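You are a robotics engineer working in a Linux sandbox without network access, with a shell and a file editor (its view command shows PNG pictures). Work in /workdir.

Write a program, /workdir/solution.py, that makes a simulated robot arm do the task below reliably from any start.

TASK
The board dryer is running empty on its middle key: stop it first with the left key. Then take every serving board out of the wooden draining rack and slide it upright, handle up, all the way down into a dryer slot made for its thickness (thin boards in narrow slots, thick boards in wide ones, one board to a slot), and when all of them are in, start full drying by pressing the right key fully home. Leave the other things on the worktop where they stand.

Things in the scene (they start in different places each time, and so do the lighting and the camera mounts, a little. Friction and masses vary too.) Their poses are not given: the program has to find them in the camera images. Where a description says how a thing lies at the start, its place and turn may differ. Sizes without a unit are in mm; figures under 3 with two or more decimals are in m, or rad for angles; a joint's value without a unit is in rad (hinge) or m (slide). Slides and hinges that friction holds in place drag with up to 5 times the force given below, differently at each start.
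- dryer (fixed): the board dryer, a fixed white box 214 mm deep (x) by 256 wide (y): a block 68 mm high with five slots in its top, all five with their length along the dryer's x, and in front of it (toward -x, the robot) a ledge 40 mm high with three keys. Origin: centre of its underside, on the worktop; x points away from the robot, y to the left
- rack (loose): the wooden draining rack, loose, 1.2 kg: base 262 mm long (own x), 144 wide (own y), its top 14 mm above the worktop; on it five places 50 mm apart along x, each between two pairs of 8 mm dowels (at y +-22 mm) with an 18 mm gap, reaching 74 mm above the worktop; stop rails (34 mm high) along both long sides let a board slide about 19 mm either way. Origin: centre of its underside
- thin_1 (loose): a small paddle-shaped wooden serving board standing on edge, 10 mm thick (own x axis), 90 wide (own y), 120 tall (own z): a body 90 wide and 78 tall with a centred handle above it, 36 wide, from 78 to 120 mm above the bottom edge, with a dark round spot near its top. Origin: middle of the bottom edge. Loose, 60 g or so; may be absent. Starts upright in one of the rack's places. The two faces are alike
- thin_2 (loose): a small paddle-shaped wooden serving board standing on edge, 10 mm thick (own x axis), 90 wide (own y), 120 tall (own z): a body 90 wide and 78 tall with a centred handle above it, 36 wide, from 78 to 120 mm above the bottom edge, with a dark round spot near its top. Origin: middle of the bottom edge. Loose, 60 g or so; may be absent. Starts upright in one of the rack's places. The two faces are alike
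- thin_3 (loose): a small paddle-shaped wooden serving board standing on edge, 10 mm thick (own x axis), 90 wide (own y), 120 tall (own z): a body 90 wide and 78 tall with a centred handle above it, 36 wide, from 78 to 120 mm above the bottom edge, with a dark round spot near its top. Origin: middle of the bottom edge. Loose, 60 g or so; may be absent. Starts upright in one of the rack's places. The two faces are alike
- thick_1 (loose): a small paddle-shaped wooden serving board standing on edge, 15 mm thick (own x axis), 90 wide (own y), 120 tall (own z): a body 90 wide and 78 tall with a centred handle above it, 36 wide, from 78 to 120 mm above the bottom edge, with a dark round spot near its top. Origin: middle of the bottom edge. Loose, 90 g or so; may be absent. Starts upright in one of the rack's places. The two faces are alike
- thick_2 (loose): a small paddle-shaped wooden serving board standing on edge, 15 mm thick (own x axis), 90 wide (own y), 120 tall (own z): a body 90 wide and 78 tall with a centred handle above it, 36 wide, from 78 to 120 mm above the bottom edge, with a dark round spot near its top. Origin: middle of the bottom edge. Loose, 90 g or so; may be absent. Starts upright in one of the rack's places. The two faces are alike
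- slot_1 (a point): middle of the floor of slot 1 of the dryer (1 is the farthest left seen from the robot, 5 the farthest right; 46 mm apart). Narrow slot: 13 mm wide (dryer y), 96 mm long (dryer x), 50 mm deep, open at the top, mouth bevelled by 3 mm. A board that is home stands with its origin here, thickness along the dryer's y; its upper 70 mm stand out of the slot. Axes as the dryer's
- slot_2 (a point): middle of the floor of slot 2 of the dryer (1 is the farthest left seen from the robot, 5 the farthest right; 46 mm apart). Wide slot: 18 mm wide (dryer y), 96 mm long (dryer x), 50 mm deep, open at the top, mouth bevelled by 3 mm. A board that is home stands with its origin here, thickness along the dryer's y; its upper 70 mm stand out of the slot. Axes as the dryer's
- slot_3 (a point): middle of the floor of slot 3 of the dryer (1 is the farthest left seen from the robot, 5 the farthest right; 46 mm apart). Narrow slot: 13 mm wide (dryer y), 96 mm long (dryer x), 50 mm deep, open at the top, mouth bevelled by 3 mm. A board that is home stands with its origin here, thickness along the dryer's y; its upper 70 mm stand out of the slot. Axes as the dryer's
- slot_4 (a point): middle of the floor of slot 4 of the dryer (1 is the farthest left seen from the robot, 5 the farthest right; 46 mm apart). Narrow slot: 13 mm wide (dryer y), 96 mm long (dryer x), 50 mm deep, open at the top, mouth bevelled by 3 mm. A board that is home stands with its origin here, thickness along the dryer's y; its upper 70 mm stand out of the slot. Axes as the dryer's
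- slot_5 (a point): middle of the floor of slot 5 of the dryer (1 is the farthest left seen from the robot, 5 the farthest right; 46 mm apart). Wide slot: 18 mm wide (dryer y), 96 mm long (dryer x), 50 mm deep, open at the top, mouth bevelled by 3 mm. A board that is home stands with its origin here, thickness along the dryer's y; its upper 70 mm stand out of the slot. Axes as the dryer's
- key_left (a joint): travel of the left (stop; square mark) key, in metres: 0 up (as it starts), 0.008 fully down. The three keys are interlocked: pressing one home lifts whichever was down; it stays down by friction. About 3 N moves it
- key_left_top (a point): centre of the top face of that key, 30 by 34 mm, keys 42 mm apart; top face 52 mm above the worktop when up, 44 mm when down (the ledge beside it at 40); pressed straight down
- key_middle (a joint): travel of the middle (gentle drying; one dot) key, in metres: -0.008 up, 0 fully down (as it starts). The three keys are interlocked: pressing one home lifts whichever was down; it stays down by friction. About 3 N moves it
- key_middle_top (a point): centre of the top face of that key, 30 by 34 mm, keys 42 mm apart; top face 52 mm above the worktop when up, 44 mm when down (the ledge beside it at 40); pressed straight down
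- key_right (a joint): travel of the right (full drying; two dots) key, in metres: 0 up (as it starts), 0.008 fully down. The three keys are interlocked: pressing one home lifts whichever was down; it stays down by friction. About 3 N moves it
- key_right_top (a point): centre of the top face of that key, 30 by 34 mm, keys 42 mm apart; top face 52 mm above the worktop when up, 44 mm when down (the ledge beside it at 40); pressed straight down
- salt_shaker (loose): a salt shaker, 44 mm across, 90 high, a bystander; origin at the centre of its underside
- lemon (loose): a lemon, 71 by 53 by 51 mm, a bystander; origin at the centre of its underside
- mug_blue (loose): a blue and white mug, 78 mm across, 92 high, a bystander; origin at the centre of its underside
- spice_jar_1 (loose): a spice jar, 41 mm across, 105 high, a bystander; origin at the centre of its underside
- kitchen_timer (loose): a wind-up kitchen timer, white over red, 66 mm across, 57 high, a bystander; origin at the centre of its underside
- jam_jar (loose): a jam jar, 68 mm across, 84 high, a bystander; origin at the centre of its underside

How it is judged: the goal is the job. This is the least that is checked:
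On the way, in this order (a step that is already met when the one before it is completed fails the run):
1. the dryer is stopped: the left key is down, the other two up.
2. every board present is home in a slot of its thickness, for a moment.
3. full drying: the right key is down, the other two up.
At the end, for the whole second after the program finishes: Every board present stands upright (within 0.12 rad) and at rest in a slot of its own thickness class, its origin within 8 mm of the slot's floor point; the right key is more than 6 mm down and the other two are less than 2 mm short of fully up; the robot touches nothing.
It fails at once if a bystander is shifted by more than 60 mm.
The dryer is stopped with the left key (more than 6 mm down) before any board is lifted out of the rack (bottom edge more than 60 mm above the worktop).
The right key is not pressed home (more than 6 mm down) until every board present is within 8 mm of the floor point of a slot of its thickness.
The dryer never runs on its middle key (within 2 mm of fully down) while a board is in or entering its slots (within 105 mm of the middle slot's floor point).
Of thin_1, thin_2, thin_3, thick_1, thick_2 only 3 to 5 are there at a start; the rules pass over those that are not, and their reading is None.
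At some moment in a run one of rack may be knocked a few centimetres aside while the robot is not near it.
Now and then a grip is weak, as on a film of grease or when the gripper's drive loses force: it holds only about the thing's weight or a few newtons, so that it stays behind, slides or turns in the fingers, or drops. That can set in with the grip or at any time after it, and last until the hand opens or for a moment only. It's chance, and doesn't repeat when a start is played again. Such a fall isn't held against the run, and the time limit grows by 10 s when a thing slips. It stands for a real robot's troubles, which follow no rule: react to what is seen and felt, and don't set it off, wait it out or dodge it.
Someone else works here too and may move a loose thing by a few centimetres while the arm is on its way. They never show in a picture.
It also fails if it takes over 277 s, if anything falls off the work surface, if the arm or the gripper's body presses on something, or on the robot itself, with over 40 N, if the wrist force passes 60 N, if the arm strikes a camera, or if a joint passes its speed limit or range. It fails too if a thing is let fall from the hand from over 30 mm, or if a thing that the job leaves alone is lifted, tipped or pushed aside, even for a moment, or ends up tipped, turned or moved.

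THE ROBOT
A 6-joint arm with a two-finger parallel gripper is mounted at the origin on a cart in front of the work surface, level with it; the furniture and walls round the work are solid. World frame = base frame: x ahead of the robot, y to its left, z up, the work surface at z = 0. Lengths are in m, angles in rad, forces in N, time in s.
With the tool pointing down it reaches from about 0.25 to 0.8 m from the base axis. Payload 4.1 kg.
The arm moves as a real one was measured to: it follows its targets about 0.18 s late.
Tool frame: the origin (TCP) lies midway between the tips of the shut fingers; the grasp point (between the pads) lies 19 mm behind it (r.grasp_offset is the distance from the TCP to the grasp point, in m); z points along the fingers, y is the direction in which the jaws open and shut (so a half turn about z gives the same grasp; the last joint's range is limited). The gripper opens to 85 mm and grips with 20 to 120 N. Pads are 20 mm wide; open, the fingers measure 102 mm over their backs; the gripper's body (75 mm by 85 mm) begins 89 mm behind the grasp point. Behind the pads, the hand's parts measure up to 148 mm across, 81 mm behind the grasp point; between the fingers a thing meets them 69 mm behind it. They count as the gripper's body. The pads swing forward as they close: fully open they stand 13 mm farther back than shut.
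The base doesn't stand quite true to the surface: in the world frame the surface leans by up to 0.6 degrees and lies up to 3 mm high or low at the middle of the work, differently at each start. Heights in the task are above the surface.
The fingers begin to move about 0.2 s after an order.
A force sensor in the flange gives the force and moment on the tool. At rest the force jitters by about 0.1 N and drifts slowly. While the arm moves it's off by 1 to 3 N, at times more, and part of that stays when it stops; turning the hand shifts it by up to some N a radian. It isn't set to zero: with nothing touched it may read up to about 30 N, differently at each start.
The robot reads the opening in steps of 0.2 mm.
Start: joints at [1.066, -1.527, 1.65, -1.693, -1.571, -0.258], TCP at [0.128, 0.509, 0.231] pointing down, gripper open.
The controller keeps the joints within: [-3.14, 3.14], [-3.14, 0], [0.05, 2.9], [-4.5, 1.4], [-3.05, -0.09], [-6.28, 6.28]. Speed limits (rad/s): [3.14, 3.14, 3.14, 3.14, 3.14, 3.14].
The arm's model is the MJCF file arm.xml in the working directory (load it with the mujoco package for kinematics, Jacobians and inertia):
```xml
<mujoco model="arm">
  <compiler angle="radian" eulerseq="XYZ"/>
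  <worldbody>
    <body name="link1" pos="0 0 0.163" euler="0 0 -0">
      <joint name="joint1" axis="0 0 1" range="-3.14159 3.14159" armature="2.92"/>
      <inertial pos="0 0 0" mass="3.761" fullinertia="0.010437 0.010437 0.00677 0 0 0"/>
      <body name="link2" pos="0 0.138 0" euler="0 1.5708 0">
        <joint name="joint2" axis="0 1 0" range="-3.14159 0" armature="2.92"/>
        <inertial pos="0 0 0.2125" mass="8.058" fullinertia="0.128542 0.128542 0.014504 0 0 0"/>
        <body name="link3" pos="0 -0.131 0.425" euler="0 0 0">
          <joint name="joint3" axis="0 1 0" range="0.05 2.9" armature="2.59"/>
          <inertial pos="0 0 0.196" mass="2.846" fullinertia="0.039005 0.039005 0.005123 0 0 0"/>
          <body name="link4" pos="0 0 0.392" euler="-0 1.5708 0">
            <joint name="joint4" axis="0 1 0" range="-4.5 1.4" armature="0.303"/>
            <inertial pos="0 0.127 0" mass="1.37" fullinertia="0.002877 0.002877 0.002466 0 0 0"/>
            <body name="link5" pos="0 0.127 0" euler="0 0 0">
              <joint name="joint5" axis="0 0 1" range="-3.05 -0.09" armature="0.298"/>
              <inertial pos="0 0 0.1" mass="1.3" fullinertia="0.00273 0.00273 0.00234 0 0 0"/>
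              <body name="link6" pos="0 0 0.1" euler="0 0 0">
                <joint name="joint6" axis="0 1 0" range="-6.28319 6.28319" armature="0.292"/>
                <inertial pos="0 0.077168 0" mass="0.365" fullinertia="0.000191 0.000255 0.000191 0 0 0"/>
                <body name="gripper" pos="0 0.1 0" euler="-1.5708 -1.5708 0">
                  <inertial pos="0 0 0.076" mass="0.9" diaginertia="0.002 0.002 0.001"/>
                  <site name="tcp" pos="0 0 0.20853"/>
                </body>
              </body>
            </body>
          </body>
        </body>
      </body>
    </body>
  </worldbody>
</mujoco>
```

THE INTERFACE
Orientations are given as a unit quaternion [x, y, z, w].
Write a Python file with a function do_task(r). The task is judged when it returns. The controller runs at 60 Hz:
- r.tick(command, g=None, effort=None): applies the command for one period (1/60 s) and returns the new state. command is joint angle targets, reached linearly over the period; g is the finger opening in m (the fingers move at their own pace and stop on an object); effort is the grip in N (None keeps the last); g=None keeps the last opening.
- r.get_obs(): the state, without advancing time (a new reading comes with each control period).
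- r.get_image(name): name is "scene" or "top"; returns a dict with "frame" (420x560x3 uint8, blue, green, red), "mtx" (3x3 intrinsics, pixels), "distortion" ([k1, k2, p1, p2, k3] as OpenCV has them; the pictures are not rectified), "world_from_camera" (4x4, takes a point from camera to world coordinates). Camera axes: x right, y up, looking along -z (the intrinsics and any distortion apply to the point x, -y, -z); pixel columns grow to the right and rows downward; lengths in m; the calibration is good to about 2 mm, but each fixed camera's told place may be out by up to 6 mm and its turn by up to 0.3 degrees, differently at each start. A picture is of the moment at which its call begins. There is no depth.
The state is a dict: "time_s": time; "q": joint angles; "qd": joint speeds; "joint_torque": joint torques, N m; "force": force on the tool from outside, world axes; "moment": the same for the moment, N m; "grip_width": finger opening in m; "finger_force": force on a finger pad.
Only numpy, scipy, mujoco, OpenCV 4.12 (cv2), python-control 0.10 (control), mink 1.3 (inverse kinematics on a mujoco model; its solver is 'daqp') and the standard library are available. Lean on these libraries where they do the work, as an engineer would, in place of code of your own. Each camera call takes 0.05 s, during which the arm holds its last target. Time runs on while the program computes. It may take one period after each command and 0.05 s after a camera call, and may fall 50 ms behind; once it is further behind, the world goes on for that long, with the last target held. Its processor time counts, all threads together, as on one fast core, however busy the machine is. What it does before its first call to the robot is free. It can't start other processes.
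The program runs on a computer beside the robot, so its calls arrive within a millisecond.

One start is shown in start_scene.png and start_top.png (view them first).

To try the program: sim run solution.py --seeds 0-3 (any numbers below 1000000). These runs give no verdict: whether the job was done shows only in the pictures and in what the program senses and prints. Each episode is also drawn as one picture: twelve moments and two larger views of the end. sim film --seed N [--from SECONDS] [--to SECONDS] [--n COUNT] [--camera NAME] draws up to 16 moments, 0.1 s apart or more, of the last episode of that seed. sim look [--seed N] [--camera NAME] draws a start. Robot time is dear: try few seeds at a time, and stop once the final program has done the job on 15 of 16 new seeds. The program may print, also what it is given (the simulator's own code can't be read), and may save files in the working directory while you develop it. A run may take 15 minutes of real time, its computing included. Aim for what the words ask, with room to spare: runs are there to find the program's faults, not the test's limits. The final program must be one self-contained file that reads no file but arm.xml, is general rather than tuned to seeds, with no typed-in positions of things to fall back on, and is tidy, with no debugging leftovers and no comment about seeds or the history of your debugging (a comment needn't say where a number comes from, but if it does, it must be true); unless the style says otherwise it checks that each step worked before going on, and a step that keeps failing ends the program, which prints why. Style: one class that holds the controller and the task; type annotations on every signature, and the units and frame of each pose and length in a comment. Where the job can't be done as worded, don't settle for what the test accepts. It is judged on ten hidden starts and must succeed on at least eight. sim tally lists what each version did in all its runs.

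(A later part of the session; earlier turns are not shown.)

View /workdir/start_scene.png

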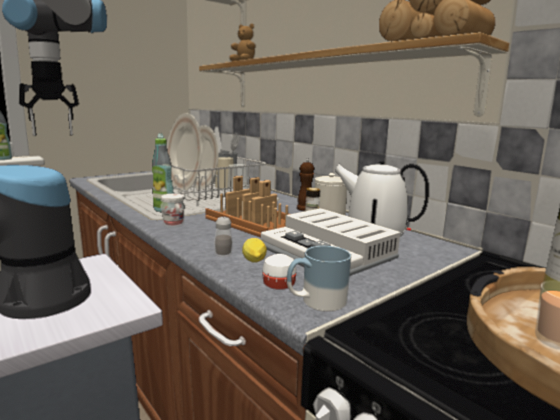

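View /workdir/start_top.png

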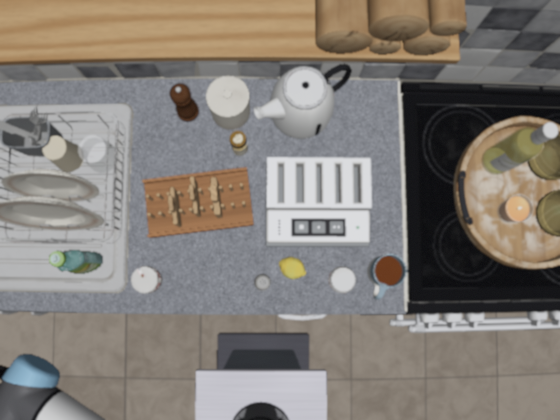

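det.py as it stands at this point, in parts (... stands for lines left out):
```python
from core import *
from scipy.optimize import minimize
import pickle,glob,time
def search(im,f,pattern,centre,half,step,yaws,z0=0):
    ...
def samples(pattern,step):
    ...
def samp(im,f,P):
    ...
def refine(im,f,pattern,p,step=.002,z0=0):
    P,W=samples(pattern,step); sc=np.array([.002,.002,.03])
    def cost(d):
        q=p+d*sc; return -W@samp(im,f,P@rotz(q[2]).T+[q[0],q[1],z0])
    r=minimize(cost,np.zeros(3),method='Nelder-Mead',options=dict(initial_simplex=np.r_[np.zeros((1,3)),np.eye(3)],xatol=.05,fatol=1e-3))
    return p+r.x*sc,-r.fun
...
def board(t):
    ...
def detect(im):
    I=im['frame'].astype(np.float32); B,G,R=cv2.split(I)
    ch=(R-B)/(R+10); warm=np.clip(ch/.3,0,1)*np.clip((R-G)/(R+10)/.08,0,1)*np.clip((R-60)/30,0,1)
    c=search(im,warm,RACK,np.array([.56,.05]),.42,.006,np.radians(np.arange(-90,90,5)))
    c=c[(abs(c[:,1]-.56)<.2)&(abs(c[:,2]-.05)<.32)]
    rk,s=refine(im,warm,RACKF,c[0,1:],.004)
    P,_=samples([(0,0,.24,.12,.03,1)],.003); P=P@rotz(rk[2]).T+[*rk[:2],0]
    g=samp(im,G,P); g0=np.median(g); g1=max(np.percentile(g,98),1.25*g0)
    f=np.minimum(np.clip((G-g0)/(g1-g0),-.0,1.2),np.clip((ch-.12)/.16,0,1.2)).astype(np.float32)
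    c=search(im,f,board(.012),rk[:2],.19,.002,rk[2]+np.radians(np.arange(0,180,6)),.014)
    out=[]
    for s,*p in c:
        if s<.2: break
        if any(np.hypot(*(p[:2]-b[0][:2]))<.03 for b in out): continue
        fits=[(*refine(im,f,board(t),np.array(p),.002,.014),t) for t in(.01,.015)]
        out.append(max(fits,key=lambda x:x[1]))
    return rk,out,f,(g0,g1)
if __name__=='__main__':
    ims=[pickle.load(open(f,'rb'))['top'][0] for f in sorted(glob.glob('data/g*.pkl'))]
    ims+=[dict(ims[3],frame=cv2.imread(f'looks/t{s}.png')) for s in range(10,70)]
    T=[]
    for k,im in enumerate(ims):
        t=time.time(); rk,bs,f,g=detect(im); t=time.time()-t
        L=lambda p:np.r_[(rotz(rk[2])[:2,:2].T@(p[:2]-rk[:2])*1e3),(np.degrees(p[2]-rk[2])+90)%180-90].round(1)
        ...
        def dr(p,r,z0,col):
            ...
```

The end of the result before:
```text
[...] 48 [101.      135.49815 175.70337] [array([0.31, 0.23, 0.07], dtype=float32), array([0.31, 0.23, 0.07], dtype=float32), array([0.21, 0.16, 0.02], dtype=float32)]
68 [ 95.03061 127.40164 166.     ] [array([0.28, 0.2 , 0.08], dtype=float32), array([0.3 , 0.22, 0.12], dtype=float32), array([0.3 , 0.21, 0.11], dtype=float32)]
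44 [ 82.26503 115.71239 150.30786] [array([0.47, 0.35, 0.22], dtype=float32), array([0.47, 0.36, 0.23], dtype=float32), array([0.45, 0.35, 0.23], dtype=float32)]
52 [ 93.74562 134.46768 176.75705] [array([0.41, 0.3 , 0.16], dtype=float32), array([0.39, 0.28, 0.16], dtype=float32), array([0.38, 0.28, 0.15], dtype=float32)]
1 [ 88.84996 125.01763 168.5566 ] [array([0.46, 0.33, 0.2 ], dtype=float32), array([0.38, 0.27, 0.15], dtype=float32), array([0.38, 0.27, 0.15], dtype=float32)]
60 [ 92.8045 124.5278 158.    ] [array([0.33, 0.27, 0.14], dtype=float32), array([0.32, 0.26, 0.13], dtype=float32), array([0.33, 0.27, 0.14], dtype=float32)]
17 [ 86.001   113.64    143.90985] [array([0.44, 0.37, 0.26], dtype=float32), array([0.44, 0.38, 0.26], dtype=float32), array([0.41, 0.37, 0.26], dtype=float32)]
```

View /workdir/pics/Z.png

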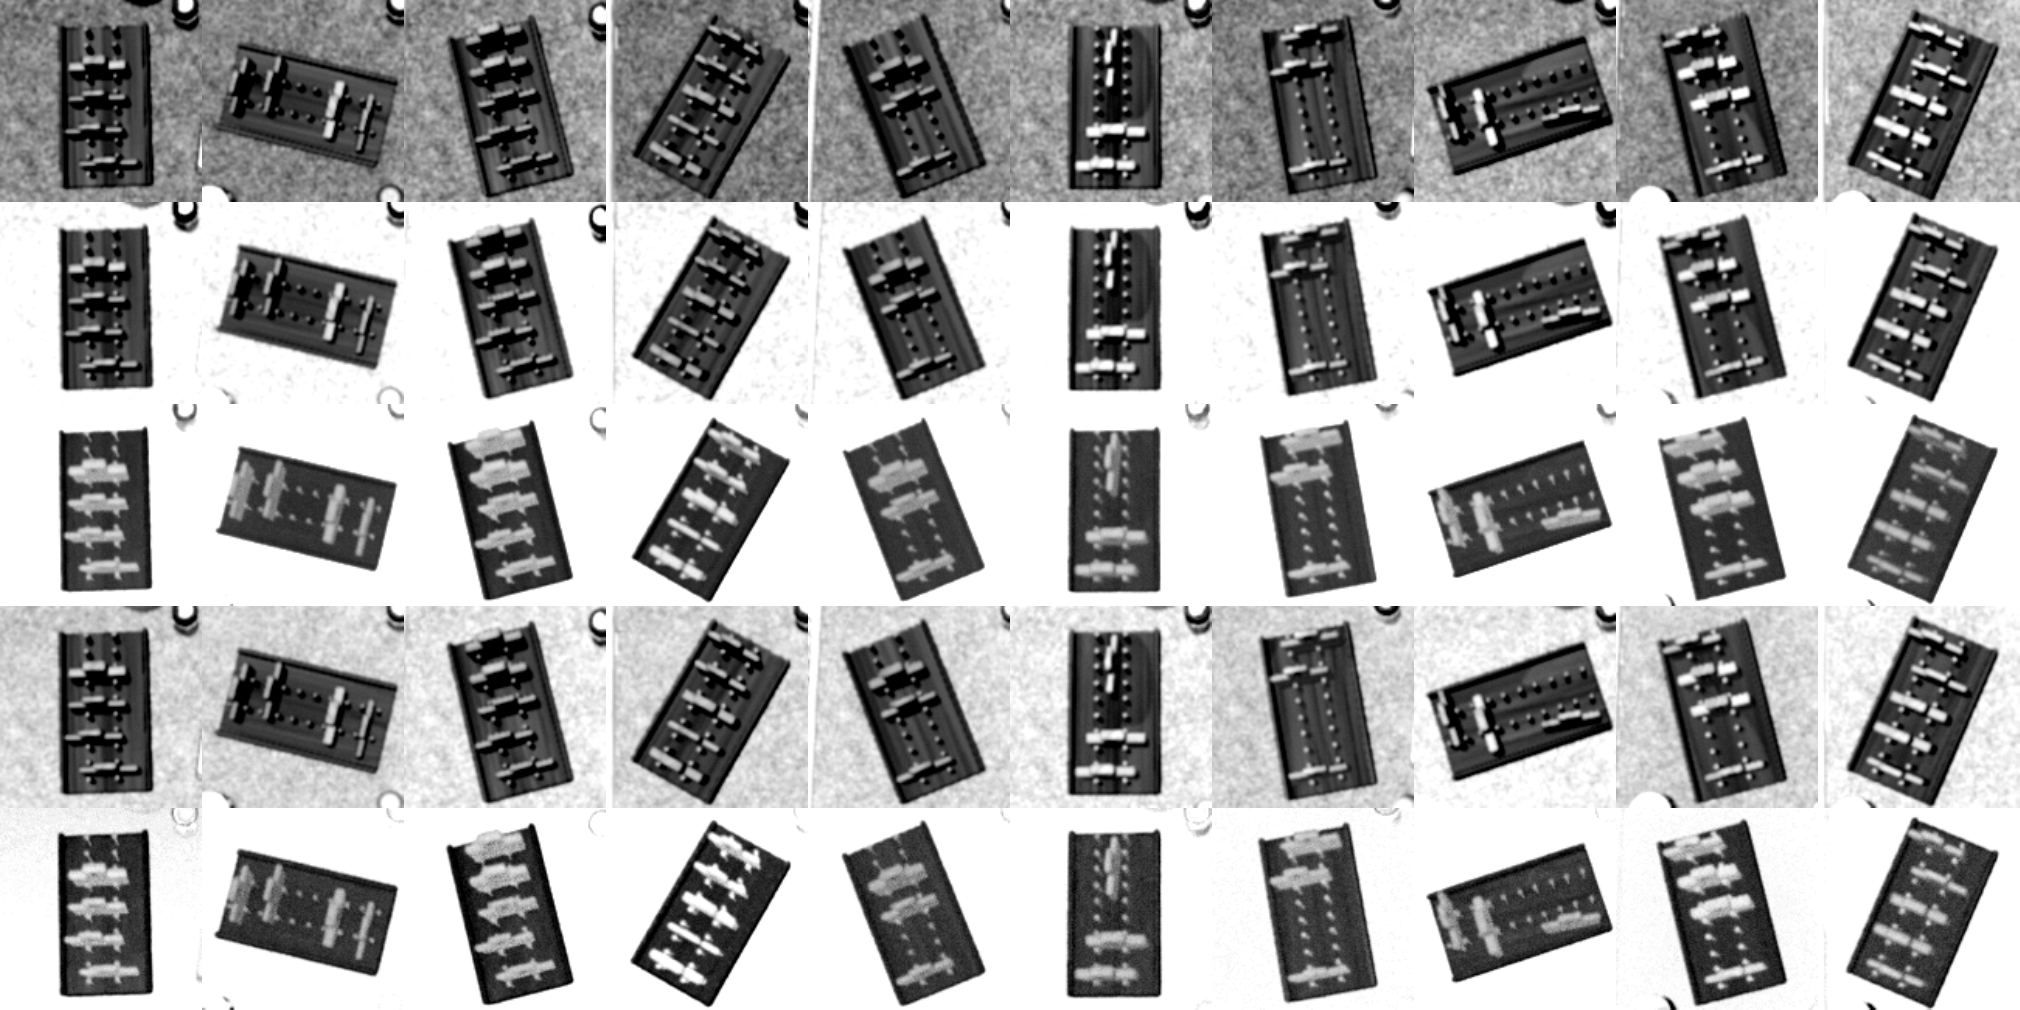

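```bash
cd /workdir; cat > solution.py <<'E'
"""Stop the board dryer, move every serving board from the rack into it, start full drying.

Units: m, rad, N, s. Frames:
  world    the robot's base frame.
  worktop  the world frame, lifted and tilted so that z = 0 is the work surface (found by touch).
  dryer    origin on the worktop below the middle slot's centre, x along the slots, y to the left.
  rack     origin at the centre of its underside, x along its length.
  board    origin at the middle of its bottom edge, x through its thickness, z up the handle.
A "plan pose" is (x, y, yaw) in the worktop frame.
"""
from typing import Any, Iterable

import cv2
import mink
import mujoco
import numpy as np
from scipy.ndimage import gaussian_filter1d, map_coordinates
from scipy.optimize import least_squares, minimize
from scipy.spatial.transform import Rotation

Array = np.ndarray
Picture = dict[str, Any]  # as get_image gives it, plus "pose": worktop from camera, 4x4
Patch = tuple[float, float, float, float, float, float]  # x, y, size x, size y, z (m, own frame), weight

RATE = 60  # control periods per s
UP = np.array([0.0, 0.0, 1.0])

# Dryer (m, dryer frame).
BLOCK_TOP, LEDGE_TOP, SLOT_FLOOR = 0.068, 0.040, 0.018
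BLOCK_HALF_X, BLOCK_HALF_Y, LEDGE_FRONT = 0.061, 0.126, -0.139
SLOT_Y = (0.092, 0.046, 0.0, -0.046, -0.092)
KEY_X, KEY_LEFT_Y, KEY_RIGHT_Y, KEY_UP, KEY_DOWN = -0.105, 0.042, -0.042, 0.052, 0.044
# Boards (m, board frame) and the thickness that each slot takes.
THIN, THICK = 0.010, 0.015
BOARD_WIDTH, HANDLE_WIDTH, SHOULDER, BOARD_TOP = 0.090, 0.036, 0.078, 0.120
SLOT_TAKES = (THIN, THICK, THIN, THIN, THICK)
# Rack (m, rack frame).
RACK_LENGTH, RACK_WIDTH, RACK_FLOOR = 0.262, 0.144, 0.014
# Hand.
FINGER_HALF_WIDTH = 0.010  # m, along tool x
GRIP_HEIGHT = 0.078  # m, of the TCP in the board frame
GRIP_FORCE = 60.0  # N
APPROACH_OPENING = 0.036  # m
TOUCH_SPEED = 0.011  # m/s
HOVER_Z, CARRY_Z = 0.165, 0.240  # m, TCP height in the worktop frame: hand empty, hand loaded
LOOKOUT = np.array([0.29, 0.03, 0.20])  # m, worktop frame: from here the arm hides none of the work


class BoardDryerTask:
    """The arm's controller, the vision and the task."""

    def __init__(self, robot: Any) -> None:
        self.model = mujoco.MjModel.from_xml_path("arm.xml")
        self.data = mujoco.MjData(self.model)
        self.ik = mink.Configuration(self.model)
        self.ik_task = mink.FrameTask("tcp", "site", position_cost=1.0, orientation_cost=0.3)
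        self.ik_limits = [mink.ConfigurationLimit(self.model)]
        self.robot = robot
        self.obs = robot.get_obs()
        self.ik.update(self.obs["q"])
        self.worktop = np.eye(4)  # world from worktop
        self.camera_shift = np.zeros(3)  # m, worktop frame: correction of the top camera's place
        self.target, self.turn = self.tcp()  # commanded TCP position (m) and axes, worktop frame
        self.dryer = np.zeros(3)  # plan pose
        self.rack = np.zeros(3)  # plan pose
        self.filled: set[int] = set()  # slots that hold a board

    # ------------------------------------------------------------------ geometry

    @staticmethod
    def yawed(yaw: float) -> Array:
        """Rotation matrix of a turn about z by yaw (rad)."""
        c, s = np.cos(yaw), np.sin(yaw)
        return np.array([[c, -s, 0.0], [s, c, 0.0], [0.0, 0.0, 1.0]])

    def place(self, pose: Array, points: Any, base: float = 0.0) -> Array:
        """Points (m) of a thing at a plan pose, its origin at height base, in the worktop frame."""
        return np.asarray(points) @ self.yawed(pose[2]).T + [pose[0], pose[1], base]

    def on_dryer(self, x: float, y: float, z: float) -> Array:
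        """A point of the dryer frame in the worktop frame (m)."""
        return self.place(self.dryer, [x, y, z])

    def hand_down(self, jaw_yaw: float | None = None) -> Array:
        """Tool axes (worktop frame) pointing down, jaws along jaw_yaw (rad) or across the slots."""
        yaw = self.dryer[2] - np.pi / 2
        if jaw_yaw is not None:
            yaw += (jaw_yaw - yaw + np.pi / 2) % np.pi - np.pi / 2
        jaw = self.yawed(yaw)[:, 0]
        return np.column_stack([np.cross(jaw, -UP), jaw, -UP])

    # ------------------------------------------------------------------ controller

    def tcp(self) -> tuple[Array, Array]:
        """Measured TCP position (m) and tool axes, worktop frame."""
        self.data.qpos[:] = self.obs["q"]
        mujoco.mj_kinematics(self.model, self.data)
        site, axes = self.data.site("tcp"), self.worktop[:3, :3]
        return axes.T @ (site.xpos - self.worktop[:3, 3]), axes.T @ site.xmat.reshape(3, 3)

    def force(self) -> Array:
        """Wrist force reading (N, worktop axes), with the sensor's offset still in it."""
        return self.worktop[:3, :3].T @ self.obs["force"]

    def step(self, opening: float | None = None, effort: float | None = None) -> None:
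        """Send the commanded pose, and an opening (m) and grip (N) if given, for one period."""
        goal = np.eye(4)
        goal[:3, :3], goal[:3, 3] = self.turn, self.target
        self.ik_task.set_target(mink.SE3.from_matrix(self.worktop @ goal))
        for _ in range(2):
            speed = mink.solve_ik(self.ik, [self.ik_task], 1.0, "daqp", 1e-6, limits=self.ik_limits)
            self.ik.integrate_inplace(speed, 1.0)
        self.obs = self.robot.tick(self.ik.q, opening, effort)

    def hold(self, seconds: float) -> Array:
        """Stand still; returns the force reading (N, worktop axes) at the end of the wait."""
        readings = []
        for _ in range(round(seconds * RATE)):
            self.step()
            readings.append(self.force())
        return np.mean(readings[-6:], axis=0)

    def move(self, goal: Array, turn: Array | None = None, speed: float = 0.3) -> None:
        """Minimum-jerk line to a TCP position (m) and axes, worktop frame, at a mean speed (m/s)."""
        start, start_turn = self.target, self.turn
        spin = Rotation.from_matrix((start_turn if turn is None else turn) @ start_turn.T).as_rotvec()
        length = np.linalg.norm(goal - start)
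        count = round(RATE * max(length / speed, np.sqrt(3.9 * length), np.linalg.norm(spin), 0.1))
        for u in np.arange(1, count + 1) / count:
            share = u**3 * (10 - 15 * u + 6 * u * u)
            self.target = start + share * (goal - start)
            self.turn = Rotation.from_rotvec(share * spin).as_matrix() @ start_turn
            self.step()

    def travel(self, goal: Array, turn: Array, height: float = HOVER_Z) -> None:
        """Go up, across at no less than height (m), and down to a TCP pose (worktop frame)."""
        if self.target[2] < height - 1e-4:
            self.move(np.r_[self.target[:2], height])
            self.hold(0.1)
        self.move(np.r_[goal[:2], max(height, goal[2])], turn)
        if goal[2] < height:
            self.hold(0.15)
            self.move(goal)

    def push(self, direction: Array, distance: float, zero: Array, limit: float = 4.0,
             speed: float = TOUCH_SPEED, give: float = 0.0) -> Array | None:
        """Advance by distance (m) along direction (worktop frame) until opposed by limit (N).

        zero is the force reading with nothing touched; give (m/s per N) lets the hand yield sideways.
        Returns the TCP position at the contact (m, worktop frame), or None if there was none.
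        """
        count = max(1, round(distance / speed * RATE))
        for _ in range(count):
            load = self.force() - zero
            if -load @ direction > limit:
                contact = self.tcp()[0]
                self.target = contact - 0.0005 * direction
                self.hold(0.1)
                return contact
            side = load - (load @ direction) * direction
            side -= np.clip(side, -2.0, 2.0)
            self.target = self.target + direction * distance / count + give * np.clip(side, -10, 10) / RATE
            self.step()
        return None

    def touch(self, direction: Array, distance: float, what: str) -> Array:
        """TCP position (m, worktop frame) at which something is met within distance (m)."""
        contact = self.push(direction, distance, self.hold(0.45))
        if contact is None:
            raise RuntimeError(f"could not feel {what}")
        return contact

    def set_fingers(self, opening: float, effort: float = GRIP_FORCE) -> float:
        """Order an opening (m) and grip (N); returns the opening (m) at which the fingers stop."""
        self.step(opening, effort)
        self.hold(0.3)
        for _ in range(15):
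            before = self.obs["grip_width"]
            self.hold(0.1)
            if abs(self.obs["grip_width"] - before) < 0.0003:
                break
        return self.obs["grip_width"]

    # ------------------------------------------------------------------ vision

    def picture(self, name: str) -> Picture:
        """A picture, with the camera's pose in the worktop frame."""
        picture = dict(self.robot.get_image(name))
        picture["frame"] = picture["frame"].astype(np.float32)
        picture["distortion"] = np.asarray(picture["distortion"], float)
        picture["pose"] = np.linalg.inv(self.worktop) @ picture["world_from_camera"]
        if name == "top":
            picture["pose"][:3, 3] += self.camera_shift
        return picture

    @staticmethod
    def project(picture: Picture, points: Array) -> Array:
        """Pixels (column, row) of points (m, worktop frame)."""
        seen = (points - picture["pose"][:3, 3]) @ picture["pose"][:3, :3] * [1, -1, -1]
        pixels, _ = cv2.projectPoints(seen.reshape(-1, 3), np.zeros(3), np.zeros(3),
                                      picture["mtx"], picture["distortion"])
        return pixels.reshape(*points.shape[:-1], 2)

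    def sample(self, picture: Picture, layer: Array, points: Array) -> Array:
        """Values of a one-channel layer of the picture at points (m, worktop frame)."""
        pixels = self.project(picture, points)
        return map_coordinates(layer, [pixels[..., 1], pixels[..., 0]], order=1)

    def rectify(self, picture: Picture, layer: Array, centre: Array, yaw: float,
                cell: float, reach: int) -> Array:
        """The layer on a level grid round centre (m, worktop frame): reach cells (m) each way."""
        axes = self.yawed(yaw)[:, :2] * cell
        corner = centre - reach * axes.sum(axis=1) - picture["pose"][:3, 3]
        to_camera = np.diag([1, -1, -1]) @ picture["pose"][:3, :3].T @ np.column_stack([axes, corner])
        maps = cv2.initUndistortRectifyMap(picture["mtx"], picture["distortion"], np.linalg.inv(to_camera),
                                           np.eye(3), (2 * reach + 1,) * 2, cv2.CV_32FC1)
        return cv2.remap(layer, *maps, cv2.INTER_LINEAR)

    def search(self, picture: Picture, layer: Array, pattern: list[Patch], centre: Array,
               radius: float, cell: float, yaws: Iterable[float]) -> Array:
        """Plan poses, best first, within radius (m) of centre (m, worktop frame; z is the height
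        of the pattern's origin) at which the weighted means of the layer over the patches peak."""
        margin = int(max(max(abs(p[0]) + p[2] / 2, abs(p[1]) + p[3] / 2) for p in pattern) / cell) + 1
        ticks, reach = np.arange(-margin, margin + 1) * cell, int(radius / cell) + margin
        kernels: dict[float, Array] = {}
        for x, y, size_x, size_y, z, weight in pattern:
            cover = np.outer(np.clip((size_y / 2 - abs(ticks - y)) / cell + 0.5, 0, 1),
                             np.clip((size_x / 2 - abs(ticks - x)) / cell + 0.5, 0, 1))
            kernels[z] = kernels.get(z, 0.0) + weight * cover / cover.sum()
        peaks = []
        for yaw in yaws:
            score = sum(cv2.filter2D(self.rectify(picture, layer, centre + z * UP, yaw, cell, reach), -1, kernel)
                        for z, kernel in kernels.items())
            rows, columns = np.nonzero((score == cv2.dilate(score, np.ones((9, 9)))) & (score > 0.1))
            spots = (np.column_stack([columns, rows]) - reach) * cell @ self.yawed(yaw)[:2, :2].T
            found = np.column_stack([score[rows, columns], spots + centre[:2], np.full(len(rows), yaw)])
            peaks.append(found[np.linalg.norm(spots, axis=1) < radius])
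        found = np.vstack(peaks)
        return found[np.argsort(-found[:, 0]), 1:]

    @staticmethod
    def spread(pattern: list[Patch], spacing: float) -> tuple[Array, Array]:
        """Points (m, the pattern's frame) about spacing (m) apart on the patches, and their weights."""
        points, weights = [], []
        for x, y, size_x, size_y, z, weight in pattern:
            along = [(np.arange(n) + 0.5) / n - 0.5 for n in np.maximum(2, np.rint([size_x / spacing, size_y / spacing]))]
            u, v = (grid.ravel() for grid in np.meshgrid(*along))
            points.append(np.column_stack([x + size_x * u, y + size_y * v, np.full(u.size, z)]))
            weights.append(np.full(u.size, weight / u.size))
        return np.vstack(points), np.concatenate(weights)

    def refine(self, picture: Picture, layer: Array, pattern: list[Patch], pose: Array,
               base: float, spacing: float) -> tuple[Array, float]:
        """The best plan pose near pose for a pattern with its origin at height base (m), and its score."""
        points, weights = self.spread(pattern, spacing)
        unit = np.array([0.002, 0.002, 0.03])
        fit = minimize(lambda d: -weights @ self.sample(picture, layer, self.place(pose + d * unit, points, base)),
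                       np.zeros(3), method="Nelder-Mead",
                       options={"initial_simplex": np.vstack([np.zeros(3), np.eye(3)]), "xatol": 0.05, "fatol": 1e-3})
        return pose + fit.x * unit, -fit.fun

    def find_dryer(self, picture: Picture) -> Array:
        """The empty dryer's plan pose: a white top with dark keys and slots, then its outer edges."""
        white = picture["frame"].min(axis=2)
        white /= np.percentile(white, 97)
        pattern = [(0.0, side * y, 0.11, 0.018, BLOCK_TOP, 0.2) for side in (1, -1) for y in (0.023, 0.069, 0.115)]
        pattern += [(0.0, y, 0.09, 0.012, BLOCK_TOP, -0.2) for y in SLOT_Y]
        pattern += [(KEY_X, side * 0.095, 0.06, 0.05, LEDGE_TOP, 0.4) for side in (1, -1)]
        pattern += [(KEY_X, 0.0, 0.038, 0.125, LEDGE_TOP, -1.0)]
        poses = self.search(picture, white, pattern, np.array([0.55, 0.0, 0.0]), 0.4, 0.004,
                            np.radians(np.arange(-60, 61, 3)))
        if not len(poses):
            raise RuntimeError("the dryer is not to be seen")
        pose = poses[0]
        edges = []  # point (m) and outward normal, dryer frame
        for u in np.linspace(-1, 1, 25):
            edges += [(BLOCK_HALF_X, 0.115 * u, BLOCK_TOP, 1, 0, 0), (LEDGE_FRONT, 0.115 * u, LEDGE_TOP, -1, 0, 0)]
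            for side in (1, -1):
                edges += [(0.052 * u, side * BLOCK_HALF_Y, BLOCK_TOP, 0, side, 0),
                          (KEY_X + 0.028 * u, side * BLOCK_HALF_Y, LEDGE_TOP, 0, side, 0)]
        points, normals = np.hsplit(np.array(edges), 2)
        offsets = np.arange(-0.008, 0.0081, 0.00025)  # m, along the normals
        # Unknowns: x, y, yaw, and slack for the apparent width and for the ledge's front edge.
        effect = np.column_stack([normals[:, :2], np.cross(points, normals)[:, 2], abs(normals[:, 1]), normals[:, 0] < 0])
        for _ in range(3):
            lines = self.place(pose, points[:, None] + normals[:, None] * offsets[:, None])
            slopes = gaussian_filter1d(self.sample(picture, white, lines), 5, order=1, mode="nearest")
            gaps = offsets[slopes.argmin(axis=1)]
            fit = least_squares(lambda d: effect @ d - gaps, np.zeros(5), loss="soft_l1", f_scale=0.0005)
            pose = pose + self.yawed(pose[2]) @ fit.x[:3]
        if np.median(abs(fit.fun)) > 0.0015:
            raise RuntimeError("the dryer's outline does not fit the picture")
        return pose

    def find_rack(self, picture: Picture) -> Array:
        """The rack's plan pose: a wood-coloured rectangle on the grey worktop."""
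        blue, green, red = cv2.split(picture["frame"] + 1)
        wood = (np.clip((1 - blue / red) / 0.32, 0, 1) * np.clip((1 - green / red) / 0.085, 0, 1)
                * np.clip((red - 60) / 30, 0, 1))

        def outline(band: float) -> list[Patch]:
            """Strips of width band (m) just inside and just outside the rack's edges."""
            return [patch for side in (1, -1) for out in (1, -1) for patch in (
                (0.0, side * (RACK_WIDTH + out * band) / 2, 0.25, band, 0.03, -0.3 * out),
                (side * (RACK_LENGTH + out * band) / 2, 0.0, band, 0.13, RACK_FLOOR, -0.2 * out))]

        poses = self.search(picture, wood, outline(0.018), np.array([0.55, 0.0, 0.0]), 0.4, 0.006,
                            np.radians(np.arange(-90, 90, 5)))
        if len(poses):
            pose, score = self.refine(picture, wood, outline(0.006), poses[0], 0.0, 0.004)
            if score > 0.4:
                return pose
        raise RuntimeError("the rack is not to be seen")

    def board_layers(self, picture: Picture) -> tuple[Array, Array]:
        """Layers of the top picture, 0 to about 1: lit top faces of the boards' pale wood, and that
        wood in any shade. Colours are judged against the rack's redder wood."""
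        frame = picture["frame"] + 1
        floor = self.place(self.rack, self.spread([(0.0, 0.0, 0.24, 0.12, RACK_FLOOR, 1.0)], 0.004)[0])
        _, green, red = (np.log(c / np.median(self.sample(picture, c, floor))) for c in cv2.split(frame))
        warm = np.clip((1 - frame[..., 0] / frame[..., 2] - 0.13) / 0.16, 0, 1)
        tops = np.minimum(np.clip((2 * green - red) / 0.42, 0, 1.3), 1.3 * warm)
        pale = np.minimum(np.clip((green - red - 0.015) / 0.04, 0, 1), np.clip(2 * warm, 0, 1))
        return tops.astype(np.float32), pale.astype(np.float32)

    @staticmethod
    def board_pattern(thickness: float) -> list[Patch]:
        """An upright board from above: handle top and shoulders, and strips of what lies round them."""
        beside = thickness / 2 + 0.0025
        pattern = [(0.0, 0.0, thickness, HANDLE_WIDTH, BOARD_TOP, 0.4)]
        for side in (1, -1):
            pattern += [(side * beside, 0.0, 0.005, HANDLE_WIDTH, BOARD_TOP, -0.15),
                        (0.0, side * 0.0315, thickness, 0.027, SHOULDER, 0.2),
                        (0.0, side * 0.043, thickness, 0.004, SHOULDER, 0.1),
                        (0.0, side * 0.047, thickness, 0.004, SHOULDER, -0.15),
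                        (beside, side * 0.036, 0.005, 0.018, SHOULDER, -0.1),
                        (-beside, side * 0.036, 0.005, 0.018, SHOULDER, -0.1)]
        return pattern

    def find_standing(self, picture: Picture, layers: tuple[Array, Array], centre: Array,
                      radius: float) -> list[Array]:
        """Plan poses of the boards that stand within radius (m) of centre (m, worktop frame), at its height."""
        tops, pale = layers
        base = centre[2]
        parts = [self.spread([(0.0, y, 0.005, width, z, 1.0)], 0.002)[0] for y, width, z in
                 ((0.0, 0.032, BOARD_TOP), (0.032, 0.022, SHOULDER), (-0.032, 0.022, SHOULDER))]
        boards: list[Array] = []
        for pose in self.search(picture, tops, self.board_pattern(0.012), centre, radius, 0.002,
                                self.rack[2] + np.radians(np.arange(0, 180, 6)))[:300]:
            if any(np.all(abs(self.yawed(b[2]).T @ (pose - b))[:2] < [0.02, 0.055]) for b in boards):
                continue
            points = [self.place(pose, part, base) for part in parts]
            if min(self.sample(picture, tops, p).mean() for p in points) < 0.25:
                continue
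            pose, score = max((self.refine(picture, tops, self.board_pattern(t), pose, base, 0.002)
                               for t in (THIN, THICK)), key=lambda fit: fit[1])
            points = [self.place(pose, part, base) for part in parts]
            if score > 0.27 and min(np.percentile(self.sample(picture, pale, p), 20) for p in points) > 0.6:
                boards.append(pose)
        return boards

    def rack_moved(self, before: Picture) -> bool:
        """Whether the scene camera shows the rack and the boards' lower parts other than before."""
        now = self.picture("scene")
        corners = [(x * RACK_LENGTH / 2, y * RACK_WIDTH / 2, z) for x in (1, -1) for y in (1, -1) for z in (0, 0.07)]
        region = np.zeros(now["frame"].shape[:2], np.uint8)
        cv2.fillConvexPoly(region, cv2.convexHull(self.project(now, self.place(self.rack, corners)).astype(np.int32)), 1)
        changed = abs(now["frame"] - before["frame"]).max(axis=2) > 20
        return bool(changed[region > 0].mean() > 0.03)

    # ------------------------------------------------------------------ task

    def calibrate(self) -> None:
        """Feel the dryer with the shut fingers to fix the worktop frame, the dryer and the top camera."""
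        self.step(0.0, GRIP_FORCE)
        self.move(np.r_[LOOKOUT[:2], self.target[2]], speed=0.4)
        self.hold(0.3)
        seen = self.picture("top")
        self.dryer = self.find_dryer(seen)
        ahead, left, _ = self.yawed(self.dryer[2]).T
        ledge, sides, fronts = [], [], []  # TCP at the contacts (m, world frame)
        for side in (1, -1):
            self.travel(self.on_dryer(KEY_X, side * 0.088, 0.051), self.hand_down(), HOVER_Z if side > 0 else 0.075)
            ledge.append(self.touch(-UP, 0.02, "the dryer's ledge"))
            self.move(ledge[-1] + 0.004 * UP)
            sides.append(self.touch(-side * left, 0.04, "the side of a key"))
            self.move(sides[-1] + 0.02 * side * left)
            self.move(self.target + 0.011 * UP + 0.015 * ahead)
            fronts.append(self.touch(ahead, 0.04, "the front of the dryer's block"))
            self.move(fronts[-1] - 0.01 * ahead)
        across = fronts[0] - fronts[1]
        yaw = np.arctan2(-across[0], across[1])
        ahead, left, _ = self.yawed(yaw).T
        centre = (ahead * (ahead @ np.mean(fronts, axis=0) + FINGER_HALF_WIDTH + BLOCK_HALF_X)
                  + left * (left @ np.mean(sides, axis=0)))
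        felt = np.array([centre[0], centre[1], yaw])
        if np.any(abs(felt - self.dryer) > [0.02, 0.02, 0.03]):
            raise RuntimeError("the dryer is not felt where it is seen")
        self.dryer = felt
        top = np.mean(ledge, axis=0)[2] - LEDGE_TOP + BLOCK_TOP
        self.travel(self.on_dryer(0.035, -0.023, top + 0.005), self.hand_down(), top + 0.015)
        block = self.touch(-UP, 0.012, "the top of the dryer's block")
        self.move(block + 0.015 * UP)

        ground = np.array([ledge[0] - LEDGE_TOP * UP, ledge[1] - LEDGE_TOP * UP, block - BLOCK_TOP * UP])
        normal = np.cross(ground[1] - ground[0], ground[2] - ground[0])
        tilt = Rotation.align_vectors([normal / np.linalg.norm(normal)], [UP])[0].as_matrix()
        pivot = centre + 0.05 * UP  # m, worktop frame: keeps its x and y in the world frame
        height = normal @ (ground[0] - centre) / normal[2]
        self.worktop[:3, :3], self.worktop[:3, 3] = tilt, pivot + height * UP - tilt @ pivot
        self.target, self.turn = tilt.T @ (self.target - self.worktop[:3, 3]), tilt.T @ self.turn
        seen["pose"] = np.linalg.inv(self.worktop) @ seen["world_from_camera"]
        self.camera_shift[:2] = (self.dryer - self.find_dryer(seen))[:2]

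    def press_key(self, y: float, name: str) -> None:
        """Press the key at y (m, dryer frame) down to its stop."""
        self.step(0.0, GRIP_FORCE)
        near = np.linalg.norm(self.target[:2] - self.dryer[:2]) < 0.1 and not self.filled
        self.travel(self.on_dryer(KEY_X, y, KEY_UP + 0.004), self.hand_down(), 0.08 if near else HOVER_Z)
        for limit in (28.0, 40.0):
            zero = self.hold(0.45)
            contact = self.push(-UP, self.target[2] - KEY_DOWN + 0.0001, zero, limit, 0.006)
            if contact is None:
                self.hold(0.4)
            reached = self.tcp()[0][2] if contact is None else contact[2]
            self.move(self.on_dryer(KEY_X, y, KEY_UP + 0.004))
            if reached < KEY_DOWN + 0.0007:
                return
        raise RuntimeError(f"the {name} key does not go down")

    def survey(self) -> tuple[list[Array], Picture]:
        """From the lookout: plan poses of the boards in the rack, and a scene picture of that moment."""
        self.travel(LOOKOUT, self.hand_down())
        self.hold(0.2)
        scene, top = self.picture("scene"), self.picture("top")
        self.rack = self.find_rack(top)
        layers = self.board_layers(top)
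        return self.find_standing(top, layers, np.r_[self.rack[:2], RACK_FLOOR], 0.14), scene

    def grasp(self, pose: Array, base: float, scene: Picture) -> float | None:
        """Grip the handle of the board at a plan pose and height (m); returns its thickness (m) or None."""
        self.step(APPROACH_OPENING, GRIP_FORCE)
        self.travel(np.r_[pose[:2], base + BOARD_TOP + 0.006], self.hand_down(pose[2]))
        zero = self.hold(0.35)
        if self.rack_moved(scene):
            return None
        if (self.push(-UP, 0.014, zero, 5.0, 0.016) is not None
                or self.push(-UP, self.target[2] - base - GRIP_HEIGHT, zero, 7.0, 0.04) is not None):
            return None
        zero = self.hold(0.4)
        width = self.set_fingers(0.0)
        for thickness in (THIN, THICK):
            if abs(width - thickness) < 0.002:
                self.centre_jaws(zero)
                return thickness
        self.set_fingers(APPROACH_OPENING)
        return None

    def centre_jaws(self, zero: Array) -> None:
        """Yield along the jaws until the gripped board no longer presses sideways."""
        jaw = self.turn[:, 1]
        for _ in range(RATE):
            load = (self.force() - zero) @ jaw
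            if abs(load) < 1.5:
                return
            self.target = self.target + jaw * 0.0005 * np.clip(load, -10, 10) / RATE
            self.step()

    def holding(self, thickness: float) -> bool:
        """Whether the fingers still stand a board's thickness (m) apart."""
        return abs(self.obs["grip_width"] - thickness) < 0.003

    def insert(self, slot: int, thickness: float) -> bool:
        """Carry the gripped board over a slot and lower it to the floor."""
        self.move(self.target + 0.065 * UP, speed=0.08)
        self.travel(self.on_dryer(0.0, SLOT_Y[slot], CARRY_Z), self.hand_down(), CARRY_Z)
        self.hold(0.15)
        self.move(self.on_dryer(0.0, SLOT_Y[slot], BLOCK_TOP + GRIP_HEIGHT + 0.006))
        zero = self.hold(0.4)
        if not self.holding(thickness):
            return False
        contact = None
        for distance, speed in ((0.016, TOUCH_SPEED), (0.036, 0.025), (0.009, TOUCH_SPEED)):
            if contact is None:
                contact = self.push(-UP, distance, zero, 8.0, speed, give=0.0005)
        self.note("insert", contact)
        self.set_fingers(thickness + 0.014)
        return True

    def note(self, *a: Any) -> None:
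        pass

    def run(self) -> None:
        """Do the whole job; raises RuntimeError if a step keeps failing."""
        self.calibrate()
        self.press_key(KEY_LEFT_Y, "left")
        for _ in range(10):
            boards, scene = self.survey()
            if not boards:
                break
            pose = min(boards, key=lambda b: np.linalg.norm(b[:2] - self.dryer[:2]))
            thickness = self.grasp(pose, RACK_FLOOR, scene)
            if thickness is None:
                continue
            slot = max(s for s in range(5) if SLOT_TAKES[s] == thickness and s not in self.filled)
            if self.insert(slot, thickness):
                self.filled.add(slot)
        self.press_key(KEY_RIGHT_Y, "right")
        self.move(np.r_[self.target[:2], HOVER_Z])
        self.hold(0.4)


def do_task(r: Any) -> None:
    """Entry point."""
    try:
        BoardDryerTask(r).run()
    except RuntimeError as error:
        print(f"Stopped: {error}")
E
cat > tdet.py <<'E'
import pickle,glob,time,cv2,numpy as np
from solution import *
class R:
    def get_obs(s): return {'q':np.array([1.066, -1.527, 1.65, -1.693, -1.571, -0.258])}
    def get_image(s,n): return s.im
r=R(); t=BoardDryerTask(r)
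ims=[pickle.load(open(f,'rb'))['top'][0] for f in sorted(glob.glob('data/g*.pkl'))]
ims+=[dict(ims[3],frame=cv2.imread(f'looks/t{s}.png')) for s in range(10,70)]
truth=[4,3,4,4,5,3,5,3,4,4, 4,3,5,4,5,3,4,5,4,4,3,4,3,4,5,4,4,3,5,3,4,4,5,4,3,4,3,4,4,3, 5,4,5,5,3,5,5,4,5,4,4,4,3,5,3,3,3,5,4,3,4,3,3,4,4,3,4,4,3,3]
for k,im in enumerate(ims):
    r.im=im; p=t.picture('top'); t0=time.process_time()
    try: d=t.find_dryer(p)
    except RuntimeError as e: d=np.zeros(3);print(e)
    t1=time.process_time(); t.rack=rk=t.find_rack(p); t2=time.process_time(); L=t.board_layers(p); bs=t.find_standing(p,L,np.r_[rk[:2],.014],.14); t3=time.process_time()
    print(k,d.round(4),np.round([t1-t0,t2-t1,t3-t2],2),len(bs),'' if len(bs)==truth[k] else 'BAD',[(t.yawed(rk[2]).T@(b-rk)*1e3)[:2].round().astype(int).tolist()+[round(float(max(t.refine(p,L[0],t.board_pattern(th),b,.014,.002)[1] for th in (.01,.015))),2)] for b in bs])
E
python tdet.py
```

```text
0 [ 0.6071 -0.1198  0.133 ] [0.46 0.25 0.5 ] 4  [[2, -2, 0.81], [-48, 9, 0.75], [-99, -12, 0.74], [101, 6, 0.67]]
1 [ 0.6211 -0.1732 -0.1529] [0.47 0.27 0.3 ] 3  [[-50, -12, 0.68], [-100, 14, 0.51], [73, -47, 0.52]]
2 [ 0.6102 -0.1258  0.0274] [0.48 0.27 0.43] 4  [[51, -4, 0.66], [-50, 0, 0.59], [100, -4, 0.59], [-100, -11, 0.6]]
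3 [ 0.595  -0.1836 -0.1061] [0.48 0.25 0.48] 4  [[-101, -2, 0.77], [-51, -13, 0.75], [-1, -4, 0.67], [99, 11, 0.61]]
4 [ 0.6239 -0.1552 -0.0463] [0.5  0.26 0.51] 5  [[-99, 1, 0.73], [-49, 8, 0.71], [1, 11, 0.58], [100, 0, 0.57], [51, 12, 0.56]]
5 [ 0.625  -0.1424 -0.07  ] [0.51 0.26 0.73] 3  [[50, -14, 0.73], [99, -15, 0.73], [-50, 6, 0.75]]
6 [ 0.6137 -0.1653 -0.036 ] [0.46 0.25 0.35] 5  [[0, 10, 0.55], [-50, 13, 0.56], [-100, 1, 0.51], [50, 15, 0.53], [100, 13, 0.51]]
7 [ 0.6167 -0.1395 -0.0821] [0.48 0.27 0.63] 3  [[100, 0, 0.85], [-50, -2, 0.82], [0, 7, 0.87]]
8 [ 0.6215 -0.1033  0.206 ] [0.52 0.27 1.03] 4  [[-49, -9, 0.78], [51, -9, 0.76], [1, 3, 0.76], [100, -9, 0.67]]
9 [ 0.6357 -0.1607  0.0798] [0.43 0.23 0.66] 4  [[-98, -2, 0.66], [1, 5, 0.66], [-49, 9, 0.65], [101, 11, 0.64]]
10 [ 0.6305 -0.1487 -0.0952] [0.52 0.26 0.47] 4  [[98, -6, 0.57], [48, 7, 0.54], [-51, 5, 0.42], [-1, 5, 0.41]]
11 [ 0.5617 -0.1671 -0.1671] [0.45 0.27 0.27] 3  [[105, -4, 0.69], [-97, -4, 0.58], [5, -2, 0.56]]
12 [ 0.5836 -0.1289 -0.1388] [0.46 0.27 0.51] 5  [[-48, -12, 0.63], [2, -12, 0.63], [-97, -11, 0.57], [101, -10, 0.53], [51, 5, 0.52]]
13 [ 0.6415 -0.1478 -0.0663] [0.46 0.27 0.61] 4  [[50, 3, 0.71], [-103, -12, 0.69], [100, -12, 0.65], [-1, 13, 0.67]]
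14 [ 0.6081 -0.1576  0.121 ] [0.52 0.25 0.49] 5  [[-48, 8, 0.69], [53, 13, 0.66], [-98, 4, 0.6], [3, 6, 0.55], [104, -12, 0.51]]
15 [ 0.6156 -0.1527 -0.1409] [0.47 0.28 0.34] 3  [[-48, 12, 0.65], [36, 2, 0.57], [-99, 13, 0.55]]
16 [ 0.6112 -0.166  -0.0562] [0.54 0.29 0.57] 4  [[1, -10, 0.55], [-98, 8, 0.5], [-49, 4, 0.5], [51, -6, 0.48]]
17 [ 0.6377 -0.178  -0.0369] [0.62 0.29 0.49] 5  [[0, -2, 0.71], [-51, 1, 0.71], [-102, -8, 0.65], [102, 15, 0.62], [51, -14, 0.63]]
18 [ 0.5959 -0.1571 -0.1293] [0.58 0.29 0.4 ] 4  [[51, 4, 0.5], [-97, -9, 0.39], [2, 4, 0.35], [-48, 12, 0.33]]
19 [ 0.599  -0.2124  0.0401] [0.58 0.3  0.37] 4  [[-49, 2, 0.59], [-99, 9, 0.36], [50, -12, 0.35], [100, 1, 0.35]]
20 [ 0.5943 -0.1412  0.0144] [0.57 0.3  0.84] 5 BAD [[99, -1, 0.72], [49, 9, 0.65], [-2, 11, 0.55], [71, -33, 0.32], [78, 17, 0.32]]
21 [ 0.5924 -0.1427 -0.1608] [0.59 0.31 0.47] 4  [[-51, -9, 0.48], [-1, -10, 0.46], [-101, 3, 0.45], [49, 3, 0.43]]
22 [ 0.573  -0.1708  0.0175] [0.53 0.28 0.9 ] 3  [[50, 5, 0.73], [-99, 3, 0.77], [0, 11, 0.75]]
23 [ 0.6134 -0.1349 -0.1664] [0.6  0.3  1.05] 4  [[0, -6, 0.8], [100, 0, 0.76], [50, 0, 0.63], [-100, 15, 0.58]]
24 [ 0.6058 -0.1726 -0.0135] [0.59 0.31 0.89] 5  [[-51, 2, 0.72], [0, 5, 0.74], [51, 13, 0.72], [-101, -6, 0.71], [101, -9, 0.64]]
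25 [ 0.5874 -0.169  -0.0754] [0.54 0.29 0.48] 4  [[52, -11, 0.74], [-97, -8, 0.75], [2, 7, 0.7], [102, 2, 0.67]]
26 [ 0.5954 -0.1586  0.0534] [0.52 0.26 0.51] 4  [[51, 13, 0.7], [-49, 2, 0.63], [-98, -7, 0.63], [1, 11, 0.58]]
27 [ 0.6195 -0.1511 -0.0886] [0.48 0.28 0.31] 3  [[50, -12, 0.59], [-98, -3, 0.6], [-49, -11, 0.58]]
28 [ 0.6248 -0.1206 -0.1307] [0.47 0.26 0.44] 5  [[-47, 4, 0.71], [-98, -7, 0.71], [3, 0, 0.6], [103, -8, 0.57], [54, 11, 0.54]]
29 [ 0.5615 -0.1603 -0.0843] [0.52 0.27 0.29] 3  [[51, -3, 0.49], [1, -1, 0.49], [-99, -6, 0.46]]
30 [ 0.5967 -0.1642 -0.0013] [0.47 0.26 0.31] 4  [[100, -12, 0.58], [-49, -5, 0.48], [-99, 1, 0.49], [0, 5, 0.44]]
31 [ 0.6231 -0.1674 -0.0279] [0.57 0.33 0.81] 4  [[-47, 0, 0.82], [-97, -14, 0.82], [53, 8, 0.81], [103, 4, 0.73]]
32 [ 0.5798 -0.1421 -0.0649] [0.64 0.33 0.98] 5  [[-100, -2, 0.82], [-50, 10, 0.77], [0, -11, 0.72], [50, 10, 0.71], [101, 11, 0.7]]
33 [ 0.5762 -0.1667 -0.0762] [0.63 0.32 0.53] 4  [[-49, -2, 0.6], [101, -1, 0.54], [-99, 2, 0.55], [1, -11, 0.56]]
34 [ 0.5947 -0.131   0.0602] [0.64 0.33 0.6 ] 3  [[-1, 12, 0.63], [49, 10, 0.61], [100, -12, 0.63]]
35 [ 0.5894 -0.148   0.1134] [0.65 0.34 0.41] 4  [[-100, 7, 0.49], [51, 5, 0.47], [1, -2, 0.43], [101, -12, 0.44]]
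36 [ 0.573  -0.1741 -0.0362] [0.62 0.33 0.92] 3  [[-97, -8, 0.72], [53, 5, 0.72], [3, 1, 0.63]]
37 [ 0.5972 -0.1506  0.0275] [0.64 0.33 0.76] 4  [[1, 5, 0.72], [101, -15, 0.69], [50, 2, 0.65], [-100, -12, 0.66]]
38 [ 0.5878 -0.1751  0.0251] [0.64 0.33 1.17] 4  [[4, -4, 0.79], [104, 1, 0.76], [54, 3, 0.67], [-98, -2, 0.66]]
39 [ 0.6163 -0.1657 -0.0556] [0.63 0.32 0.37] 3  [[-100, -7, 0.58], [-1, -12, 0.57], [49, 9, 0.54]]
40 [ 0.5954 -0.1823  0.0011] [0.64 0.3  1.16] 7 BAD [[-46, 4, 0.78], [54, 13, 0.78], [104, -6, 0.79], [4, -7, 0.83], [-97, 2, 0.81], [32, 19, 0.33], [28, -24, 0.29]]
41 [ 0.603  -0.1365  0.0785] [0.61 0.22 0.48] 4  [[-97, 4, 0.71], [-47, -1, 0.64], [103, -3, 0.66], [3, -11, 0.6]]
42 [ 0.5939 -0.1513  0.0172] [0.41 0.22 0.56] 5  [[-96, 0, 0.71], [53, -4, 0.66], [103, -8, 0.67], [3, -11, 0.64], [-47, 10, 0.63]]
43 [ 0.6193 -0.1737  0.1085] [0.43 0.23 0.45] 5  [[-102, -3, 0.7], [-51, -7, 0.68], [-1, 11, 0.66], [99, -14, 0.64], [49, 11, 0.64]]
44 [ 0.6076 -0.1846  0.0456] [0.42 0.23 0.41] 3  [[-99, 6, 0.69], [-49, -9, 0.72], [64, -3, 0.65]]
45 [ 0.5918 -0.1425  0.0894] [0.46 0.24 0.94] 5  [[-97, 2, 0.77], [53, -2, 0.76], [-47, 9, 0.68], [3, -11, 0.66], [102, -6, 0.62]]
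46 [ 0.6151 -0.2159 -0.0344] [0.46 0.27 0.8 ] 5  [[102, -7, 0.79], [-49, -9, 0.8], [-100, 1, 0.72], [1, 11, 0.68], [52, 13, 0.65]]
47 [ 0.6245 -0.1221  0.2963] [0.56 0.28 0.54] 4  [[104, 14, 0.72], [-48, 10, 0.6], [3, 7, 0.61], [53, -11, 0.57]]
48 [ 0.5821 -0.1479  0.0672] [0.55 0.31 0.4 ] 5  [[3, -4, 0.52], [-97, -4, 0.52], [-47, -5, 0.46], [52, 3, 0.43], [101, 12, 0.37]]
49 [ 0.613  -0.1635  0.2176] [0.54 0.27 0.35] 4  [[-48, 6, 0.5], [102, 1, 0.48], [52, -3, 0.47], [-98, -12, 0.48]]
50 [ 0.6064 -0.1375  0.1095] [0.58 0.27 0.65] 4  [[-50, -10, 0.8], [-1, 11, 0.78], [50, -4, 0.64], [99, -7, 0.59]]
51 [ 0.6342 -0.3848  0.0886] [0.53 0.27 1.13] 4  [[52, -8, 0.78], [2, 2, 0.77], [103, -1, 0.75], [-49, -4, 0.8]]
52 [ 0.5863 -0.1224 -0.0759] [0.47 0.25 0.35] 3  [[101, -12, 0.53], [-99, 8, 0.52], [51, 10, 0.49]]
53 [ 0.5797 -0.1576  0.1034] [0.46 0.29 0.42] 5  [[52, -2, 0.5], [103, -6, 0.49], [3, -4, 0.41], [-48, 12, 0.36], [-97, -6, 0.37]]
54 [ 0.5813 -0.1468  0.0047] [0.5  0.34 0.54] 3  [[-48, -8, 0.68], [101, -10, 0.51], [1, -11, 0.49]]
55 [ 0.6127 -0.1703  0.1277] [0.53 0.29 0.51] 3  [[-51, -7, 0.81], [-102, -3, 0.74], [101, 0, 0.67]]
56 [ 0.6092 -0.1616  0.0785] [0.56 0.27 0.55] 3  [[-49, -2, 0.79], [51, 12, 0.73], [-99, -6, 0.71]]
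57 [ 0.5934 -0.1747 -0.0593] [0.55 0.32 1.05] 5  [[51, -10, 0.79], [101, 6, 0.77], [-99, -2, 0.74], [-49, -5, 0.73], [1, 9, 0.69]]
58 [ 0.5965 -0.1175 -0.1092] [0.49 0.25 0.62] 4  [[-101, -11, 0.77], [49, 0, 0.73], [100, -14, 0.75], [-1, -12, 0.74]]
59 [ 0.5916 -0.1372  0.2369] [0.49 0.27 0.31] 3  [[-97, 13, 0.67], [102, -7, 0.62], [3, -11, 0.53]]
60 [ 0.5963 -0.186   0.1205] [0.5  0.27 0.65] 4  [[51, 2, 0.7], [1, -6, 0.69], [-100, -3, 0.62], [101, 13, 0.54]]
61 [ 0.609  -0.1525  0.0641] [0.52 0.31 0.59] 3  [[52, -4, 0.73], [-99, -11, 0.7], [102, -4, 0.6]]
62 [ 0.5934 -0.145  -0.0772] [0.58 0.28 0.33] 3  [[52, -4, 0.61], [-99, -6, 0.56], [2, 0, 0.52]]
63 [ 0.5932 -0.1255  0.1008] [0.53 0.31 0.65] 4  [[51, 3, 0.73], [-48, -11, 0.61], [101, -15, 0.57], [1, 12, 0.57]]
64 [ 0.6013 -0.1727 -0.0704] [0.61 0.31 0.5 ] 4  [[-49, -10, 0.68], [-99, -10, 0.65], [1, 10, 0.6], [101, -11, 0.59]]
65 [ 0.594  -0.1484 -0.0608] [0.6  0.31 0.65] 3  [[-2, -1, 0.51], [48, -1, 0.5], [-103, 1, 0.43]]
66 [ 0.6331 -0.1696  0.2757] [0.62 0.32 0.72] 4  [[98, -11, 0.71], [-50, -3, 0.71], [-100, -11, 0.7], [-1, 7, 0.65]]
67 [ 0.6065 -0.1937 -0.0966] [0.53 0.29 1.46] 4  [[0, -2, 0.83], [49, -4, 0.84], [-50, 10, 0.7], [98, 3, 0.7]]
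68 [ 5.741e-01 -1.279e-01  3.000e-04] [0.63 0.35 0.41] 3  [[51, -2, 0.4], [2, -3, 0.38], [-97, 9, 0.37]]
69 [ 0.5967 -0.1364  0.0647] [0.71 0.36 0.42] 3  [[0, 5, 0.52], [99, -6, 0.5], [-100, 5, 0.5]]
```

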